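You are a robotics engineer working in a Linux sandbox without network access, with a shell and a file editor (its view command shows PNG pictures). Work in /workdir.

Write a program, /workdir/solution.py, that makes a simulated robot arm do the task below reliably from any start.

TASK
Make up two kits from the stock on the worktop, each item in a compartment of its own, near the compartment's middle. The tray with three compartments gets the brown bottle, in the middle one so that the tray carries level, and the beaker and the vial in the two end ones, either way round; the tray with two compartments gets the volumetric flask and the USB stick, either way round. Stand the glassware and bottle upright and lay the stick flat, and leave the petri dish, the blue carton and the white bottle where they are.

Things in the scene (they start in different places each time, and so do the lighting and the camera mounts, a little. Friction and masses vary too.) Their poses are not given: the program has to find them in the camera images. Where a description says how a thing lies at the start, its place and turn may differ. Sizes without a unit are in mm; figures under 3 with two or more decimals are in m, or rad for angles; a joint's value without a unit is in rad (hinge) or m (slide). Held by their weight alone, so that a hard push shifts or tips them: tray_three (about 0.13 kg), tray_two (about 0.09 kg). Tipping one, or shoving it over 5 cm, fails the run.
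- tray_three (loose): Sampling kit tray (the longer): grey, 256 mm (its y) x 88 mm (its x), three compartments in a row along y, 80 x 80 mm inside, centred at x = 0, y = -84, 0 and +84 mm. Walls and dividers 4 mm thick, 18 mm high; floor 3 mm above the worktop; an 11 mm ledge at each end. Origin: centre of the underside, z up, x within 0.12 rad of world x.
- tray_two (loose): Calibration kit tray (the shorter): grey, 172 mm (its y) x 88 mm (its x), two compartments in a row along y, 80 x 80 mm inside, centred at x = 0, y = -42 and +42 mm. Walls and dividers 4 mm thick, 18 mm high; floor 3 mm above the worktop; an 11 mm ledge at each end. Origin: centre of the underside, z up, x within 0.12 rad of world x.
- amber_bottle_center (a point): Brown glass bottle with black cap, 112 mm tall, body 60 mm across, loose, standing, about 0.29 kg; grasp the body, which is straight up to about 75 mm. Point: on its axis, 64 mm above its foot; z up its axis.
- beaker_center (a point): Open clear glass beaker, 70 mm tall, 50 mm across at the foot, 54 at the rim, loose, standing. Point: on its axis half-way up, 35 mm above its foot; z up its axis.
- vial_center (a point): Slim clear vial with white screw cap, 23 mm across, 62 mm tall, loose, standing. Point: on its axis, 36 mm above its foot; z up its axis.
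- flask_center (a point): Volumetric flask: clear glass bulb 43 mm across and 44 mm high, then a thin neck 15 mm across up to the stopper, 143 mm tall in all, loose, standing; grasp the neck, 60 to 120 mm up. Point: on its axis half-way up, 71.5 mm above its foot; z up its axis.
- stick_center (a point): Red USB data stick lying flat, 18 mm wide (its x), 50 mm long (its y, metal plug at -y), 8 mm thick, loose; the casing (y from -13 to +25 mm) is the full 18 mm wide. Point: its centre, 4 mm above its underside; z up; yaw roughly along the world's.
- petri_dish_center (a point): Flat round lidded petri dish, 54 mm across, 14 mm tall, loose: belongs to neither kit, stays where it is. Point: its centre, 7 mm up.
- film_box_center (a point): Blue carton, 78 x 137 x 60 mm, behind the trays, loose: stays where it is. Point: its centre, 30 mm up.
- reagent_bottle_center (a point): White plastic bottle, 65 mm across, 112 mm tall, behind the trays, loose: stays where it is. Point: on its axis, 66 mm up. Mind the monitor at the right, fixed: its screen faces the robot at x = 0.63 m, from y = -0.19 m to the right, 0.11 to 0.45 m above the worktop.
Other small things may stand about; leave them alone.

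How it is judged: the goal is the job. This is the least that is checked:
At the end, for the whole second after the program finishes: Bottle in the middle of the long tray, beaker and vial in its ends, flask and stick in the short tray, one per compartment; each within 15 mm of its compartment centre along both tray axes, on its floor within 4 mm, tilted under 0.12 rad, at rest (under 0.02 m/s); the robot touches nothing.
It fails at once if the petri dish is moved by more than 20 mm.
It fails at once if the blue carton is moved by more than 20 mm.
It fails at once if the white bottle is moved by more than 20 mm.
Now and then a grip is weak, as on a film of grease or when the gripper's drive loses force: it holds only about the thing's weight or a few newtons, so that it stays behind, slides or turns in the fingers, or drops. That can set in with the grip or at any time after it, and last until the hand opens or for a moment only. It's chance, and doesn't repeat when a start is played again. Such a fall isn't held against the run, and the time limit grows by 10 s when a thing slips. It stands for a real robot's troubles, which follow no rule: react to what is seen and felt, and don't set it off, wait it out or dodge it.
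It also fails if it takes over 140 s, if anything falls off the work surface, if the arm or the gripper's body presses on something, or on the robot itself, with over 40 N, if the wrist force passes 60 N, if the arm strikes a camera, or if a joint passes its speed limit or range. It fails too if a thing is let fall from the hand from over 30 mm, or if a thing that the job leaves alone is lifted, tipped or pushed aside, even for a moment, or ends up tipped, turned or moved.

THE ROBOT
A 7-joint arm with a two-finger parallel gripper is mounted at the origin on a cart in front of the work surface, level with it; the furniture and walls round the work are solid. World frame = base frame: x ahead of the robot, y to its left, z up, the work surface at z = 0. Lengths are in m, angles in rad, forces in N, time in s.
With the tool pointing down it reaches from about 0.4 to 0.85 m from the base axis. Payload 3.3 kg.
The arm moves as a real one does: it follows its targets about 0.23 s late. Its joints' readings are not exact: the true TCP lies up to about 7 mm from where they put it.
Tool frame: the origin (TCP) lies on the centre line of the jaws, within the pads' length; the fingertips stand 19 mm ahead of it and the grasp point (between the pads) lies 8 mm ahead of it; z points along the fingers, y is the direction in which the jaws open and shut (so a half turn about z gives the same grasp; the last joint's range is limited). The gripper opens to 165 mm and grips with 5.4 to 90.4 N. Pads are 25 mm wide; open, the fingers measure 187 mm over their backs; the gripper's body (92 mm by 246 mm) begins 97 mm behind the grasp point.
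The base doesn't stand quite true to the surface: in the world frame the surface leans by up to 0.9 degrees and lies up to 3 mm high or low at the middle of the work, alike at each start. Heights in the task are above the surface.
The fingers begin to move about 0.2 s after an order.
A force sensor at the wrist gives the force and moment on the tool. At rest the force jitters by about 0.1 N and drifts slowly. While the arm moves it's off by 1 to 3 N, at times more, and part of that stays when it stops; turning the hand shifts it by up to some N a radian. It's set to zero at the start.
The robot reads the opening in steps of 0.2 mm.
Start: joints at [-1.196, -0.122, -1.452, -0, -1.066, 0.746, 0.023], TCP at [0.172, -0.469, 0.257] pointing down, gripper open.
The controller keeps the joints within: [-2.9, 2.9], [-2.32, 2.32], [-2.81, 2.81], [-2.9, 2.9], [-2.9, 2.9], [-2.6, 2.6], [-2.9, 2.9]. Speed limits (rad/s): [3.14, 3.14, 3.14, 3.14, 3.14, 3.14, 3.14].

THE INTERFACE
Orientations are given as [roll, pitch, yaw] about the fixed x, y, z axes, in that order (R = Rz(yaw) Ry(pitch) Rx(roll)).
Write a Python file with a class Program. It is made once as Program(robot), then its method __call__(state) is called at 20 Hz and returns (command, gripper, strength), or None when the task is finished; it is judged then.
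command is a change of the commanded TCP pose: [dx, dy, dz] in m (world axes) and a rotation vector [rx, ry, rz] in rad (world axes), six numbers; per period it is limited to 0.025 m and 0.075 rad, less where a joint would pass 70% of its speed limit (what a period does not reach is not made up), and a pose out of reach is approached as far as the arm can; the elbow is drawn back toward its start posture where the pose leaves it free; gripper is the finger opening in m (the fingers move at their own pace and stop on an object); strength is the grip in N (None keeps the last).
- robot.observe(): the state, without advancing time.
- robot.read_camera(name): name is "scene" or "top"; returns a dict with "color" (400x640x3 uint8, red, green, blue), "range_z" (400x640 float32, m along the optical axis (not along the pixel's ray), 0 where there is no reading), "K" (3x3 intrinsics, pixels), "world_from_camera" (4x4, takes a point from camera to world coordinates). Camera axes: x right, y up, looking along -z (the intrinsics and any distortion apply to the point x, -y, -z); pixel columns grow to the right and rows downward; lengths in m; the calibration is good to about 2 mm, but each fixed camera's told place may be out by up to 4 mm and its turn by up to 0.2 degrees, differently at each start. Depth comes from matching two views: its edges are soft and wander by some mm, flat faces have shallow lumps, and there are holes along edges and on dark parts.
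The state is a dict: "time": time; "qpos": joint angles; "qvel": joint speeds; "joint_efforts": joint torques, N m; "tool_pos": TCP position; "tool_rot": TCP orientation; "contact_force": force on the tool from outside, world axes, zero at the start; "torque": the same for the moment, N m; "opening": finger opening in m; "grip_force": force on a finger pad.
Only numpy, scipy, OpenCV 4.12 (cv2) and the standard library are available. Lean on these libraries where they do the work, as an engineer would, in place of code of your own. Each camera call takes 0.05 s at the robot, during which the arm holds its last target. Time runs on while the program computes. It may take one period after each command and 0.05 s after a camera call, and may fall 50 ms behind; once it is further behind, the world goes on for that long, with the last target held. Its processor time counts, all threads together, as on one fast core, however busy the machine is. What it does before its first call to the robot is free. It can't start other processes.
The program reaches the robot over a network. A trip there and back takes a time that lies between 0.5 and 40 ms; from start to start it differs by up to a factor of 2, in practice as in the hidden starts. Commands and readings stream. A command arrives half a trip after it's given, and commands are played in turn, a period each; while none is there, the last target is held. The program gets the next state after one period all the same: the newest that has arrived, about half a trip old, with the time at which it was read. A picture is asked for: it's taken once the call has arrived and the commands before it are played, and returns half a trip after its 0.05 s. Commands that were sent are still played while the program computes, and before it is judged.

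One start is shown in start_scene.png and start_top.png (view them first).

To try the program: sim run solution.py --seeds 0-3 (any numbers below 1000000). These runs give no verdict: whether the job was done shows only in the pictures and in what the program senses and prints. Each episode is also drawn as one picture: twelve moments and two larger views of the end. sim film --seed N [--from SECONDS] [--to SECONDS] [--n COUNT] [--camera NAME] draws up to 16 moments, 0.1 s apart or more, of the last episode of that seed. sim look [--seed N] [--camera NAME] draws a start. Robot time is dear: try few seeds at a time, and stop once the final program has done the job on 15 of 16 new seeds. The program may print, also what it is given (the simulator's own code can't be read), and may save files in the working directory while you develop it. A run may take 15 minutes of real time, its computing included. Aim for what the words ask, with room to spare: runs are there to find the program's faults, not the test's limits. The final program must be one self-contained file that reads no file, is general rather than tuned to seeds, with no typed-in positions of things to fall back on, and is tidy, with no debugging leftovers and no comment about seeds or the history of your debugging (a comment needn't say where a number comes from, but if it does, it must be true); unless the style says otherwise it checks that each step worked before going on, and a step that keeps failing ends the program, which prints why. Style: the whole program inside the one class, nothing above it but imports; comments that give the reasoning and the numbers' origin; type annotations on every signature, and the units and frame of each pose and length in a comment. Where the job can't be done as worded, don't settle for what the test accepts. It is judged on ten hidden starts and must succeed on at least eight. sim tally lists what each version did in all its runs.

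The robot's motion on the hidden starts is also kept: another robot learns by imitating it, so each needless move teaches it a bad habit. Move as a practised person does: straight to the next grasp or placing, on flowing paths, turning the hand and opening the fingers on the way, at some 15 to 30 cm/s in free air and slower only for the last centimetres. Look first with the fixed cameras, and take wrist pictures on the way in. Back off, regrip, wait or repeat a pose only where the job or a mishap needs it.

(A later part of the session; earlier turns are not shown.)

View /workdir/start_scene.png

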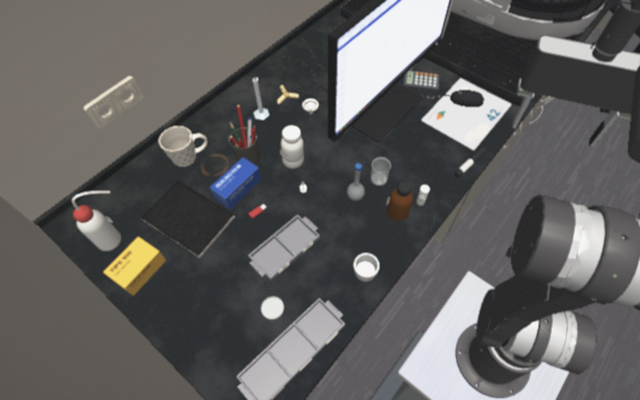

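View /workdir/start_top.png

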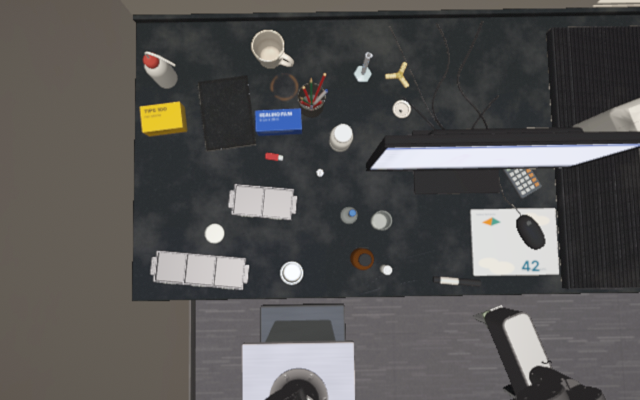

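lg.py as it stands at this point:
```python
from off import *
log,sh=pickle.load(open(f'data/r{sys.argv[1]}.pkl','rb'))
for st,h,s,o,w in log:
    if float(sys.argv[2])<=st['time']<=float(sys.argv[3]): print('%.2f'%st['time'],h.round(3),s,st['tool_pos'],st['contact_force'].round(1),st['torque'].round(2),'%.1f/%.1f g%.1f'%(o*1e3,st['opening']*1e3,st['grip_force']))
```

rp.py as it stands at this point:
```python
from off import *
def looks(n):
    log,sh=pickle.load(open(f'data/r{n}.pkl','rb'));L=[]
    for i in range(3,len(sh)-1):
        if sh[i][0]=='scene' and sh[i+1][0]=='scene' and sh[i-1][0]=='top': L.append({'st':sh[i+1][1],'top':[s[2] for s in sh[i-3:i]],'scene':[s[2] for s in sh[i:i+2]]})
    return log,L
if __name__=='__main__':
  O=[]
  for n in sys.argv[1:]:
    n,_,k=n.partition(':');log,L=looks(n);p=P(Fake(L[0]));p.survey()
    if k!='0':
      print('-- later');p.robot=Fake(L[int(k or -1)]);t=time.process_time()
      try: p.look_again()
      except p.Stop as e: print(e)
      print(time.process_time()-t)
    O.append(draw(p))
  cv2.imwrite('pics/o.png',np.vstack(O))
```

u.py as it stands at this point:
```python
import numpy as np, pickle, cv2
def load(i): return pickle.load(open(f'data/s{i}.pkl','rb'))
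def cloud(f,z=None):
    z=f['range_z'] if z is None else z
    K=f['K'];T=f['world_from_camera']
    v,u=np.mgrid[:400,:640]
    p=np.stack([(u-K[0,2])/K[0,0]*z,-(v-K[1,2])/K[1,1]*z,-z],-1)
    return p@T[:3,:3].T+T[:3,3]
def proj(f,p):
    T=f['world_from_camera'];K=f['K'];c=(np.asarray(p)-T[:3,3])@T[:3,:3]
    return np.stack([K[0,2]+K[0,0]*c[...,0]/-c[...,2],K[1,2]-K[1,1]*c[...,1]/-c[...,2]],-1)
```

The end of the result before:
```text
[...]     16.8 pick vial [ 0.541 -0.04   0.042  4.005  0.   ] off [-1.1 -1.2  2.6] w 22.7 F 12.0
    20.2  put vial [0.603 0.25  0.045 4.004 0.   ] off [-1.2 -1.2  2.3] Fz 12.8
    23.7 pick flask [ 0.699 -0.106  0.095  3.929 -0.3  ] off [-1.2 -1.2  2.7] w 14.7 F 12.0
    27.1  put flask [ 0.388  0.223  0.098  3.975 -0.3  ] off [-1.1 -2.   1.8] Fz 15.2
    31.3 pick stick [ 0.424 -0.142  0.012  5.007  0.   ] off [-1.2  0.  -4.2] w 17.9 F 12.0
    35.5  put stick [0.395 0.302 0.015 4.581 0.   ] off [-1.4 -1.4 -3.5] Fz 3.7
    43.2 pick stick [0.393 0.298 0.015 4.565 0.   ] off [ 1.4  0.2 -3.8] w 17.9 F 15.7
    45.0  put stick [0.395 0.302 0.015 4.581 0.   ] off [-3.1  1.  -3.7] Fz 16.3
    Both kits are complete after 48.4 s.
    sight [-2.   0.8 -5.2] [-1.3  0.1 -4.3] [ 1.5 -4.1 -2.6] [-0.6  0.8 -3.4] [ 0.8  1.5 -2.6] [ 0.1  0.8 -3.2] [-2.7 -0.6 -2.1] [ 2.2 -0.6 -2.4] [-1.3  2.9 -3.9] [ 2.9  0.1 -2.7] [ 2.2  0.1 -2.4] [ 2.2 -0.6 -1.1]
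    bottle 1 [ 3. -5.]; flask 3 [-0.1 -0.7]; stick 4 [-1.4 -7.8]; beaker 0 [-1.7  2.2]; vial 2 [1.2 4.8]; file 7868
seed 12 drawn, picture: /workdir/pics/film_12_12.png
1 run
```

```bash
cd /workdir; python3 lg.py 7868 0 1.6; python3 lg.py 7868 30.3 31.4; python3 lg.py 7868 34.6 36.3;python3 lg.py 7868 41.8 43.3; python3 rp.py 52754:0 7868:1 69308; python3 - <<'E'
from u import *
log,_=pickle.load(open('data/ex.pkl','rb'))
for l in log[:12]: print(l[0]['time'],l[0]['tool_pos'].round(4),l[0]['qpos'].round(4))
E
```

View /workdir/pics/o.png

```text
0.00 [0. 0. 0. 0. 0.] [0. 0. 0.] [ 0.1736 -0.4682  0.2548] [0. 0. 0.] [0.01 0.   0.01] 165.0/165.2 g0.0
0.04 [ 0.18  -0.466  0.243  1.927  0.   ] [ 0.1787 -0.4662  0.2531] [ 0.1736 -0.4682  0.2548] [ 0.1 -0.1 -0.1] [-0.01  0.   -0.01] 165.0/165.2 g0.0
1.32 [ 0.184 -0.464  0.242  1.928  0.   ] [ 0.183  -0.4646  0.2517] [ 0.1736 -0.4682  0.2549] [-0.  -0.  -0.1] [-0.03 -0.    0.  ] 165.0/165.0 g0.0
1.37 [ 0.191 -0.462  0.24   1.93   0.   ] [ 0.1899 -0.462   0.2494] [ 0.1736 -0.4682  0.2548] [-0.2 -0.2  0.1] [ 0.    0.   -0.01] 165.0/165.0 g0.0
1.42 [ 0.2   -0.459  0.237  1.933  0.   ] [ 0.1985 -0.4588  0.2466] [ 0.1738 -0.4681  0.2548] [-0.2 -0.2 -0.1] [-0.04  0.02  0.  ] 165.0/165.0 g0.0
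1.47 [ 0.21  -0.455  0.233  1.935  0.   ] [ 0.2089 -0.4549  0.2432] [ 0.1745 -0.4678  0.2546] [-0.   0.2  0.5] [0.   0.02 0.01] 165.0/165.0 g0.0
1.52 [ 0.222 -0.45   0.229  1.939  0.   ] [ 0.221  -0.4504  0.2392] [ 0.1755 -0.4674  0.254 ] [-2.6 -0.1  0.5] [-0.07  0.2   0.01] 165.0/165.0 g0.0
1.57 [ 0.235 -0.445  0.224  1.942  0.   ] [ 0.2339 -0.4456  0.2349] [ 0.1791 -0.4664  0.2531] [-3.7 -0.9  0.6] [-0.07  0.24 -0.01] 165.0/165.0 g0.0
30.34 [ 0.424 -0.142  0.005  5.007 -0.   ] [ 0.4238 -0.1427  0.0155] [ 0.4225 -0.1439  0.0202] [ 0.7 -0.3  0.1] [-0.02  0.03  0.01] 48.0/48.0 g0.0
30.39 [ 0.424 -0.142  0.005  5.007 -0.   ] [ 0.4238 -0.1427  0.0155] [ 0.4225 -0.1439  0.0196] [ 0.3 -0.3  0.2] [-0.03  0.03 -0.  ] 48.0/48.0 g0.0
30.44 [ 0.424 -0.142  0.005  5.007 -0.   ] [ 0.4238 -0.1427  0.0155] [ 0.4225 -0.1439  0.0191] [ 0.5 -0.2  0.2] [-0.02  0.02 -0.01] 48.0/48.0 g0.0
30.49 [ 0.424 -0.142  0.005  5.007 -0.   ] [ 0.4238 -0.1427  0.0155] [ 0.4225 -0.1439  0.0188] [0.4 0.1 0.4] [-0.02  0.04  0.01] 48.0/48.0 g0.0
30.54 [ 0.424 -0.142  0.005  5.007 -0.   ] [ 0.4238 -0.1427  0.0155] [ 0.4225 -0.1439  0.0186] [ 0.3 -0.1 -0. ] [-0.04  0.03  0.01] 48.0/48.0 g0.0
30.59 [ 0.424 -0.142  0.005  5.007 -0.   ] [ 0.4238 -0.1427  0.0155] [ 0.4225 -0.1439  0.0184] [ 0.5 -0.2  0.1] [-0.03  0.03  0.01] 48.0/48.0 g0.0
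30.64 [ 0.424 -0.142  0.005  5.007 -0.   ] [ 0.4238 -0.1427  0.0155] [ 0.4225 -0.1439  0.0183] [0.3 0.1 1.1] [-0.01  0.02 -0.  ] 48.0/48.0 g0.4
30.69 [ 0.424 -0.142  0.006  5.007 -0.   ] [ 0.4238 -0.1427  0.0167] [ 0.4225 -0.1439  0.0183] [0.4 0.2 1.3] [0.01 0.05 0.02] 43.0/48.0 g0.5
30.74 [ 0.424 -0.142  0.006  5.007 -0.   ] [ 0.4238 -0.1427  0.0167] [ 0.4225 -0.1439  0.0183] [0.3 0.2 1.5] [0.   0.03 0.03] 38.0/48.0 g0.7
30.79 [ 0.424 -0.142  0.006  5.007 -0.   ] [ 0.4238 -0.1427  0.0167] [ 0.4225 -0.1439  0.0183] [0.2 0.1 1.9] [-0.01  0.02  0.02] 33.0/48.0 g0.7
30.84 [ 0.424 -0.142  0.006  5.007 -0.   ] [ 0.4238 -0.1427  0.0167] [ 0.4225 -0.1439  0.0183] [0.4 0.4 1.8] [-0.02  0.03  0.01] 28.0/48.0 g0.7
30.89 [ 0.424 -0.142  0.006  5.007 -0.   ] [ 0.4238 -0.1427  0.0167] [ 0.4225 -0.1439  0.0183] [0.2 0.2 1.7] [-0.    0.02  0.02] 23.0/48.0 g0.7
30.94 [ 0.424 -0.142  0.006  5.007 -0.   ] [ 0.4238 -0.1427  0.0167] [ 0.4229 -0.144   0.0183] [ 1.4  0.  -0.3] [ 0.02 -0.2   0.04] 18.0/46.3 g0.3
30.99 [ 0.424 -0.142  0.006  5.007 -0.   ] [ 0.4238 -0.1427  0.0167] [ 0.4229 -0.1438  0.0183] [-0.1  0.6  0.7] [ 0.05 -0.05  0.01] 0.0/42.6 g0.4
31.04 [ 0.424 -0.142  0.006  5.007 -0.   ] [ 0.4238 -0.1427  0.0167] [ 0.423  -0.1436  0.0183] [ 0.7 -0.1  0.9] [-0.01  0.02  0.  ] 0.0/37.9 g0.0
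31.17 [ 0.424 -0.142  0.006  5.007 -0.   ] [ 0.4238 -0.1427  0.0167] [ 0.4228 -0.1431  0.0183] [1.  0.5 0.4] [-0.03 -0.01  0.01] 0.0/26.0 g0.0
31.22 [ 0.424 -0.142  0.006  5.007 -0.   ] [ 0.4238 -0.1427  0.0167] [ 0.4228 -0.1429  0.0184] [1.1 0.6 0.7] [-0.   -0.    0.02] 0.0/21.0 g0.0
31.27 [ 0.424 -0.142  0.009  5.007 -0.   ] [ 0.4238 -0.1427  0.0197] [ 0.4227 -0.1427  0.0183] [1.  0.3 0.6] [-0.03  0.03  0.03] 0.0/17.9 g12.0
31.32 [ 0.424 -0.142  0.012  5.007 -0.   ] [ 0.4238 -0.1427  0.0222] [ 0.4225 -0.1427  0.0183] [0.8 0.6 0.4] [ 0.03 -0.01  0.02] 0.0/17.9 g12.0
31.37 [ 0.424 -0.142  0.016  5.007 -0.   ] [ 0.4237 -0.1427  0.0262] [ 0.4224 -0.1429  0.0184] [ 0.6 -0.1  0.3] [-0.03  0.04  0.02] 0.0/17.9 g12.0
34.62 [ 0.395  0.302  0.01   4.581 -0.   ] [0.3931 0.3031 0.0179] [0.3923 0.3017 0.0265] [ 0.9 -0.2  0.3] [-0.03  0.05  0.01] 0.0/17.9 g12.0
34.67 [ 0.395  0.302  0.009  4.581 -0.   ] [0.3932 0.3031 0.0173] [0.3922 0.3018 0.0254] [0.8 0.5 0.3] [-0.    0.06  0.03] 0.0/17.9 g12.0
34.72 [ 0.395  0.302  0.009  4.581 -0.   ] [0.3932 0.3031 0.0169] [0.3922 0.3019 0.0243] [ 0.9 -0.5  0.2] [-0.02  0.04  0.01] 0.0/17.9 g12.0
34.77 [ 0.395  0.302  0.008  4.581 -0.   ] [0.3932 0.3031 0.0166] [0.3921 0.3019 0.0233] [ 1.4 -0.   0.4] [-0.02  0.04  0.01] 0.0/17.9 g12.0
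34.82 [ 0.395  0.302  0.008  4.581 -0.   ] [0.3932 0.3031 0.0164] [0.392  0.3019 0.0224] [ 1.1 -0.3  0.3] [-0.01  0.02  0.  ] 0.0/17.9 g12.0
34.87 [ 0.395  0.302  0.008  4.581 -0.   ] [0.3932 0.3031 0.0163] [0.392  0.3019 0.0216] [ 1.1 -0.4 -0.3] [-0.03  0.05  0.02] 0.0/17.9 g12.0
34.92 [ 0.395  0.302  0.008  4.581 -0.   ] [0.3932 0.3031 0.0163] [0.3919 0.3019 0.0209] [0.5 0.1 0.2] [-0.02  0.04  0.02] 0.0/17.9 g12.0
34.97 [ 0.395  0.302  0.008  4.581 -0.   ] [0.3932 0.3031 0.0163] [0.3919 0.3019 0.0204] [ 0.3 -0.4  0.3] [-0.02  0.04  0.01] 0.0/17.9 g12.0
35.02 [ 0.395  0.302  0.008  4.581 -0.   ] [0.3932 0.3031 0.0163] [0.3919 0.3019 0.02  ] [ 0.3 -0.1  2.8] [-0.02  0.05  0.01] 0.0/17.9 g12.0
35.07 [ 0.395  0.302  0.012  4.581 -0.   ] [0.3931 0.3031 0.02  ] [0.3919 0.3019 0.02  ] [ 0.7 -0.2  2.9] [0.   0.07 0.01] 38.0/17.9 g12.0
35.12 [ 0.395  0.302  0.012  4.581 -0.   ] [0.3931 0.3031 0.02  ] [0.3919 0.3019 0.02  ] [ 0.5 -0.3  3.2] [-0.    0.05  0.01] 38.0/17.9 g12.0
35.17 [ 0.395  0.302  0.012  4.581 -0.   ] [0.3931 0.3031 0.02  ] [0.3919 0.3019 0.0199] [ 0.5 -0.2  3.7] [0.02 0.05 0.02] 38.0/17.9 g12.0
35.22 [ 0.395  0.302  0.012  4.581 -0.   ] [0.3931 0.3031 0.02  ] [0.3919 0.3019 0.0199] [ 0.6 -0.3  3.6] [0.02 0.04 0.02] 38.0/17.9 g12.0
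35.27 [ 0.395  0.302  0.012  4.581 -0.   ] [0.3931 0.3031 0.02  ] [0.3919 0.3019 0.02  ] [ 0.6 -0.3  3.6] [-0.01  0.03  0.02] 38.0/17.9 g12.0
35.32 [ 0.395  0.302  0.012  4.581 -0.   ] [0.3931 0.3031 0.02  ] [0.3919 0.3019 0.0198] [ 0.5 -0.5  0.2] [0.   0.03 0.01] 38.0/19.7 g0.0
35.37 [ 0.395  0.302  0.015  4.581 -0.   ] [0.3931 0.3031 0.023 ] [0.3919 0.3019 0.0199] [ 0.6 -0.3  1. ] [-0.02  0.04  0.02] 38.0/28.6 g0.0
35.50 [ 0.395  0.302  0.017  4.581 -0.   ] [0.393  0.3031 0.0255] [0.3913 0.3013 0.0199] [0.6 0.  0.4] [-0.01  0.05  0.  ] 38.0/37.4 g0.0
35.55 [ 0.395  0.302  0.021  4.581 -0.   ] [0.393  0.3031 0.0295] [0.391  0.3011 0.0201] [0.9 0.7 0.4] [-0.02  0.05  0.  ] 38.0/37.8 g0.0
35.60 [ 0.395  0.302  0.026  4.581 -0.   ] [0.3929 0.3032 0.0345] [0.3907 0.3009 0.0206] [ 1.   0.2 -0.4] [-0.    0.06  0.01] 38.0/37.9 g0.0
35.65 [ 0.395  0.302  0.032  4.581 -0.   ] [0.3928 0.3032 0.0405] [0.3906 0.3008 0.0218] [ 0.1 -0.7 -0.5] [-0.02  0.05  0.02] 38.0/37.9 g0.0
35.70 [ 0.395  0.302  0.04   4.581 -0.   ] [0.3927 0.303  0.0479] [0.3906 0.3008 0.0239] [ 0.3 -0.2  0.2] [-0.03  0.06  0.02] 38.0/37.9 g0.0
35.75 [ 0.395  0.301  0.049  4.579 -0.   ] [0.3926 0.3023 0.0572] [0.3908 0.301  0.0268] [-0.4 -1.4 -1. ] [-0.01  0.04  0.01] 38.0/37.9 g0.0
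35.80 [ 0.395  0.3    0.059  4.577 -0.   ] [0.3924 0.3013 0.0668] [0.391  0.3012 0.0305] [ 0.5 -0.8 -0.8] [-0.01  0.05  0.01] 38.0/37.9 g0.0
35.85 [ 0.395  0.299  0.069  4.574 -0.   ] [0.3921 0.2999 0.0774] [0.3912 0.3014 0.0352] [ 2.5  0.1 -1.2] [-0.01  0.04  0.02] 38.0/37.9 g0.0
35.90 [ 0.395  0.297  0.081  4.569 -0.   ] [0.3918 0.2981 0.0889] [0.3913 0.3015 0.0409] [ 0.9  0.9 -1.3] [-0.01  0.03  0.02] 38.0/37.9 g0.0
35.95 [ 0.395  0.295  0.093  4.565 -0.   ] [0.3915 0.296  0.1012] [0.3912 0.3015 0.0478] [ 1.5  0.5 -2.2] [-0.    0.04  0.02] 38.0/37.9 g0.0
36.00 [ 0.395  0.293  0.106  4.559 -0.   ] [0.3912 0.2936 0.1145] [0.391  0.3013 0.0558] [-0.1  1.4 -0.7] [0.   0.04 0.01] 38.0/37.9 g0.0
36.05 [ 0.394  0.29   0.12   4.553 -0.   ] [0.3908 0.2909 0.1282] [0.3909 0.3008 0.0647] [ 0.7  1.9 -0.9] [0.01 0.04 0.01] 38.0/37.9 g0.0
36.10 [ 0.394  0.288  0.133  4.547 -0.   ] [0.3904 0.2885 0.1415] [0.3907 0.2998 0.0745] [ 0.3 -1.7 -1.6] [0.03 0.03 0.01] 38.0/37.9 g0.0
36.15 [ 0.394  0.285  0.146  4.541 -0.   ] [0.3901 0.2858 0.1545] [0.3906 0.2984 0.0853] [ 2.   0.1 -0.3] [0.   0.05 0.02] 38.0/37.9 g0.0
36.20 [ 0.394  0.281  0.158  4.531 -0.   ] [0.3896 0.2818 0.1659] [0.3905 0.2966 0.0969] [1.8 1.5 1.9] [0.01 0.03 0.02] 38.0/37.9 g0.0
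36.25 [ 0.393  0.275  0.167  4.517 -0.   ] [0.3891 0.2756 0.1749] [0.3904 0.2946 0.1091] [1.2 2.5 0.4] [0.01 0.02 0.02] 38.0/37.9 g0.0
36.30 [ 0.393  0.267  0.174  4.499 -0.   ] [0.3884 0.2679 0.1821] [0.3904 0.2923 0.1217] [ 2.1 -0.7 -0.6] [0.02 0.05 0.02] 38.0/37.9 g0.0
41.83 [0.393 0.298 0.017 4.565 0.   ] [0.3898 0.2988 0.0256] [0.3895 0.2969 0.0533] [ 1.6  0.1 -1. ] [0.02 0.03 0.  ] 48.0/48.0 g0.0
41.88 [0.393 0.298 0.016 4.565 0.   ] [0.3898 0.2988 0.0246] [0.3896 0.2973 0.0465] [ 2.4  0.1 -1. ] [ 0.01  0.04 -0.01] 48.0/48.0 g0.0
41.92 [0.393 0.298 0.016 4.565 0.   ] [0.3898 0.2988 0.024 ] [0.3898 0.2974 0.0409] [ 2.3 -0.2 -1. ] [0.01 0.05 0.01] 48.0/48.0 g0.0
41.98 [0.393 0.298 0.015 4.565 0.   ] [0.3898 0.2988 0.0232] [0.3901 0.2973 0.0364] [ 1.   0.1 -0.3] [0.   0.04 0.02] 48.0/48.0 g0.0
42.02 [0.393 0.298 0.014 4.565 0.   ] [0.3898 0.2988 0.0223] [0.3906 0.297  0.0328] [ 0.4 -0.4 -0.3] [0.01 0.05 0.03] 48.0/48.0 g0.0
42.08 [0.393 0.298 0.013 4.565 0.   ] [0.3898 0.2988 0.0214] [0.3909 0.2968 0.0301] [ 1.  -0.2 -0.4] [-0.05  0.01  0.03] 48.0/48.0 g0.0
42.12 [0.393 0.298 0.012 4.565 0.   ] [0.3898 0.2988 0.0205] [0.3908 0.2971 0.0281] [ 1.2  0.4 -0.9] [-0.02  0.03  0.01] 48.0/48.0 g0.0
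42.17 [0.393 0.298 0.011 4.565 0.   ] [0.3898 0.2988 0.0196] [0.3908 0.2974 0.0265] [ 0.5  0.6 -0.2] [-0.    0.02  0.  ] 48.0/48.0 g0.0
42.23 [0.393 0.298 0.01  4.565 0.   ] [0.3898 0.2988 0.0187] [0.3907 0.2976 0.0251] [ 0.4 -0.4  1.2] [-0.    0.04 -0.  ] 48.0/48.0 g0.0
42.27 [0.393 0.298 0.01  4.565 0.   ] [0.3899 0.2988 0.018 ] [0.3906 0.2979 0.0239] [-0.1 -0.6  0.2] [0.01 0.02 0.02] 48.0/48.0 g0.0
42.33 [0.393 0.298 0.009 4.565 0.   ] [0.3899 0.2988 0.0174] [0.3905 0.298  0.0228] [ 0.3 -0.1  0.6] [-0.    0.01  0.  ] 48.0/48.0 g0.0
42.38 [0.393 0.298 0.009 4.565 0.   ] [0.3899 0.2988 0.017 ] [0.3904 0.2981 0.0218] [0.1 0.1 1.1] [-0.02  0.04  0.01] 48.0/48.0 g0.0
42.42 [0.393 0.298 0.008 4.565 0.   ] [0.3899 0.2988 0.0167] [0.3903 0.2982 0.0208] [ 0.3 -0.2  0.8] [-0.01  0.04  0.01] 48.0/48.0 g0.0
42.48 [0.393 0.298 0.008 4.565 0.   ] [0.3899 0.2988 0.0165] [0.3903 0.2983 0.0199] [0.5 0.1 0.6] [-0.03 -0.03 -0.01] 48.0/48.0 g0.1
42.52 [0.393 0.298 0.008 4.565 0.   ] [0.3899 0.2988 0.0164] [0.3903 0.2984 0.0197] [ 0.  -0.5  6.7] [-0.16 -0.13 -0.  ] 48.0/48.0 g3.3
42.58 [0.393 0.298 0.013 4.565 0.   ] [0.3898 0.2988 0.0208] [0.3903 0.2984 0.0197] [ 0.2 -0.8  9.1] [-0.22 -0.21  0.02] 43.0/48.0 g4.4
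42.62 [0.393 0.298 0.013 4.565 0.   ] [0.3898 0.2988 0.0208] [0.3903 0.2984 0.0196] [-0.4 -1.3 10.9] [-0.28 -0.09  0.  ] 38.0/48.0 g5.5
42.67 [0.393 0.298 0.013 4.565 0.   ] [0.3898 0.2988 0.0208] [0.3903 0.2984 0.0196] [-0.4 -1.4 11.6] [-0.33 -0.06 -0.01] 33.0/48.0 g5.7
42.73 [0.393 0.298 0.013 4.565 0.   ] [0.3898 0.2988 0.0208] [0.3903 0.2984 0.0196] [-0.4 -1.5 11.6] [-0.35 -0.06 -0.01] 28.0/48.0 g5.7
42.77 [0.393 0.298 0.013 4.565 0.   ] [0.3898 0.2988 0.0208] [0.3903 0.2984 0.0196] [-0.5 -1.5 11.5] [-0.38 -0.08  0.01] 23.0/48.0 g5.7
42.83 [0.393 0.298 0.013 4.565 0.   ] [0.3898 0.2988 0.0208] [0.391  0.2984 0.0196] [ 2.3 -1.8 10.1] [-0.33 -0.19 -0.01] 18.0/46.3 g4.8
42.88 [0.393 0.298 0.013 4.565 0.   ] [0.3898 0.2988 0.0208] [0.3909 0.2986 0.0196] [ 1.3 -1.7  9.2] [-0.43 -0.42 -0.05] 0.0/42.6 g4.6
42.92 [0.393 0.298 0.013 4.565 0.   ] [0.3898 0.2988 0.0208] [0.3911 0.2988 0.0196] [ 0.7 -0.5  8.9] [-0.06 -0.03  0.  ] 0.0/37.9 g4.3
43.06 [0.393 0.298 0.013 4.565 0.   ] [0.3898 0.2988 0.0208] [0.3912 0.299  0.0196] [ 0.6 -0.3  8.2] [ 0.03  0.05 -0.02] 0.0/25.3 g3.9
43.11 [0.393 0.298 0.013 4.565 0.   ] [0.3898 0.2988 0.0208] [0.3912 0.299  0.0197] [ 0.5 -0.3  7.9] [0.03 0.05 0.01] 0.0/20.3 g3.9
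43.16 [0.393 0.298 0.016 4.565 0.   ] [0.3898 0.2988 0.0238] [0.3912 0.299  0.0197] [ 0.7 -0.3  8. ] [0.04 0.02 0.01] 0.0/17.9 g15.7
43.21 [0.393 0.298 0.018 4.565 0.   ] [0.3897 0.2988 0.0263] [0.3912 0.299  0.0197] [ 0.6 -0.3  7.9] [0.02 0.02 0.02] 0.0/17.9 g15.8
43.26 [0.393 0.298 0.022 4.565 0.   ] [0.3897 0.2988 0.0303] [0.3912 0.299  0.0197] [ 0.9 -0.1  7.4] [ 0.05 -0.03 -0.  ] 0.0/17.9 g15.5
  long tray [0.62   0.2555 0.    ] up 1.0 n 161 best 0.69 other 0.50
   match 0.65 [-0.002  0.003]
  short tray [0.4815 0.245  0.    ] up 1.0 n 49 best 0.64 other 0.40
   match 0.67 [0.    0.003]
  bottle [ 0.4405 -0.235   0.    ] up 1.0 n 9 best 0.69 other 0.35
  flask [ 0.4065 -0.312   0.    ] up 1.0 n 5 best 0.65 other 0.29
  stick [ 0.5105 -0.1005  0.    ] up 1.0 n 128 best 0.69 other 0.37
  beaker [ 0.667 -0.174  0.   ] up 1.0 n 26 best 0.75 other 0.42
  vial [ 0.5615 -0.077   0.    ] up 1.0 n 8 best 0.73 other 0.47
   match 0.43 [ 0.0015 -0.0027]
  long tray [0.596  0.1665 0.    ] up 1.0 n 147 best 0.63 other 0.53
   match 0.68 [ 0.    -0.002]
  short tray [0.392  0.2645 0.    ] up 1.0 n 56 best 0.66 other 0.40
   match 0.74 [ 0.    -0.002]
  bottle [ 0.4575 -0.362   0.    ] up 1.0 n 9 best 0.63 other 0.28
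  flask [ 0.6995 -0.1055  0.    ] up 1.0 n 4 best 0.62 other 0.00
  stick [ 0.425 -0.146  0.   ] up 1.0 n 64 best 0.65 other 0.38
  beaker [ 0.568  -0.2675  0.    ] up 1.0 n 22 best 0.72 other 0.43
  vial [ 0.541 -0.04   0.   ] up 1.0 n 4 best 0.68 other 0.39
   match 0.42 [-0.0013  0.0015]
-- later
  bottle [0.599  0.1615 0.003 ] up 1.0 n 7 best 0.57 other 0.30
  flask [0.389  0.2225 0.003 ] up 1.0 n 2 best 0.54 other 0.00
  stick [0.392  0.2945 0.003 ] up 1.0 n 96 best 0.62 other 0.37
  beaker [0.5875 0.085  0.003 ] up 1.0 n 16 best 0.64 other 0.27
  vial [0.604 0.255 0.003] up 1.0 n 4 best 0.60 other 0.00
0.3232724599999999
  long tray [0.4285 0.0955 0.    ] up 1.0 n 168 best 0.70 other 0.51
   match 0.68 [0.    0.005]
  short tray [0.613 0.234 0.   ] up 1.0 n 70 best 0.66 other 0.35
   match 0.68 [-0.001  0.004]
  bottle [ 0.44  -0.281  0.   ] up 1.0 n 10 best 0.65 other 0.29
  flask [ 0.4025 -0.4045  0.    ] up 1.0 n 5 best 0.60 other 0.28
  stick [ 0.538 -0.166  0.   ] up 1.0 n 96 best 0.69 other 0.39
  beaker [ 0.45  -0.193  0.   ] up 1.0 n 30 best 0.75 other 0.42
  vial [ 0.6135 -0.1465  0.    ] up 1.0 n 40 best 0.74 other 0.48
   match 0.43 [-0.002  -0.0069]
-- later
  bottle [0.4245 0.0915 0.003 ] up 1.0 n 8 best 0.60 other 0.25
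  flask [0.6095 0.1865 0.003 ] up 1.0 n 2 best 0.48 other 0.00
  stick [0.617  0.2725 0.003 ] up 1.0 n 128 best 0.64 other 0.49
  beaker [0.433  0.0085 0.003 ] up 1.0 n 13 best 0.61 other 0.21
  vial [0.42  0.177 0.003] up 1.0 n 4 best 0.60 other 0.00
0.38550375999999975
0.0 [ 0.1736 -0.4682  0.2548] [-1.194  -0.1201 -1.4545  0.0017 -1.0672  0.7438  0.0221]
0.0417 [ 0.1736 -0.4682  0.2548] [-1.194  -0.1201 -1.4545  0.0017 -1.0672  0.7438  0.0221]
0.0917 [ 0.1736 -0.4682  0.2548] [-1.194  -0.1201 -1.4545  0.0017 -1.0672  0.7438  0.0221]
0.1417 [ 0.1736 -0.4682  0.2549] [-1.194  -0.1202 -1.4545  0.0017 -1.0672  0.7438  0.0222]
0.1917 [ 0.1735 -0.4682  0.2551] [-1.1940e+00 -1.2070e-01 -1.4545e+00  1.4000e-03 -1.0672e+00  7.4380e-01
  2.2600e-02]
0.2417 [ 0.1732 -0.4683  0.2556] [-1.1940e+00 -1.2150e-01 -1.4545e+00  7.0000e-04 -1.0672e+00  7.4380e-01
  2.3000e-02]
0.2917 [ 0.173  -0.4685  0.256 ] [-1.1940e+00 -1.2240e-01 -1.4545e+00  1.0000e-04 -1.0672e+00  7.4350e-01
  2.3300e-02]
0.3417 [ 0.1728 -0.4687  0.2564] [-1.1941e+00 -1.2320e-01 -1.4545e+00 -3.0000e-04 -1.0671e+00  7.4330e-01
  2.3500e-02]
0.3917 [ 0.1727 -0.4688  0.2567] [-1.1941e+00 -1.2390e-01 -1.4547e+00 -7.0000e-04 -1.0669e+00  7.4310e-01
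  2.3700e-02]
0.4417 [ 0.1726 -0.469   0.2569] [-1.1941e+00 -1.2450e-01 -1.4549e+00 -9.0000e-04 -1.0666e+00  7.4300e-01
  2.3900e-02]
0.4917 [ 0.1725 -0.469   0.2571] [-1.1940e+00 -1.2500e-01 -1.4550e+00 -1.1000e-03 -1.0664e+00  7.4290e-01
  2.4000e-02]
0.5417 [ 0.1725 -0.4691  0.2572] [-1.1941e+00 -1.2530e-01 -1.4552e+00 -1.3000e-03 -1.0661e+00  7.4290e-01
  2.4000e-02]
```

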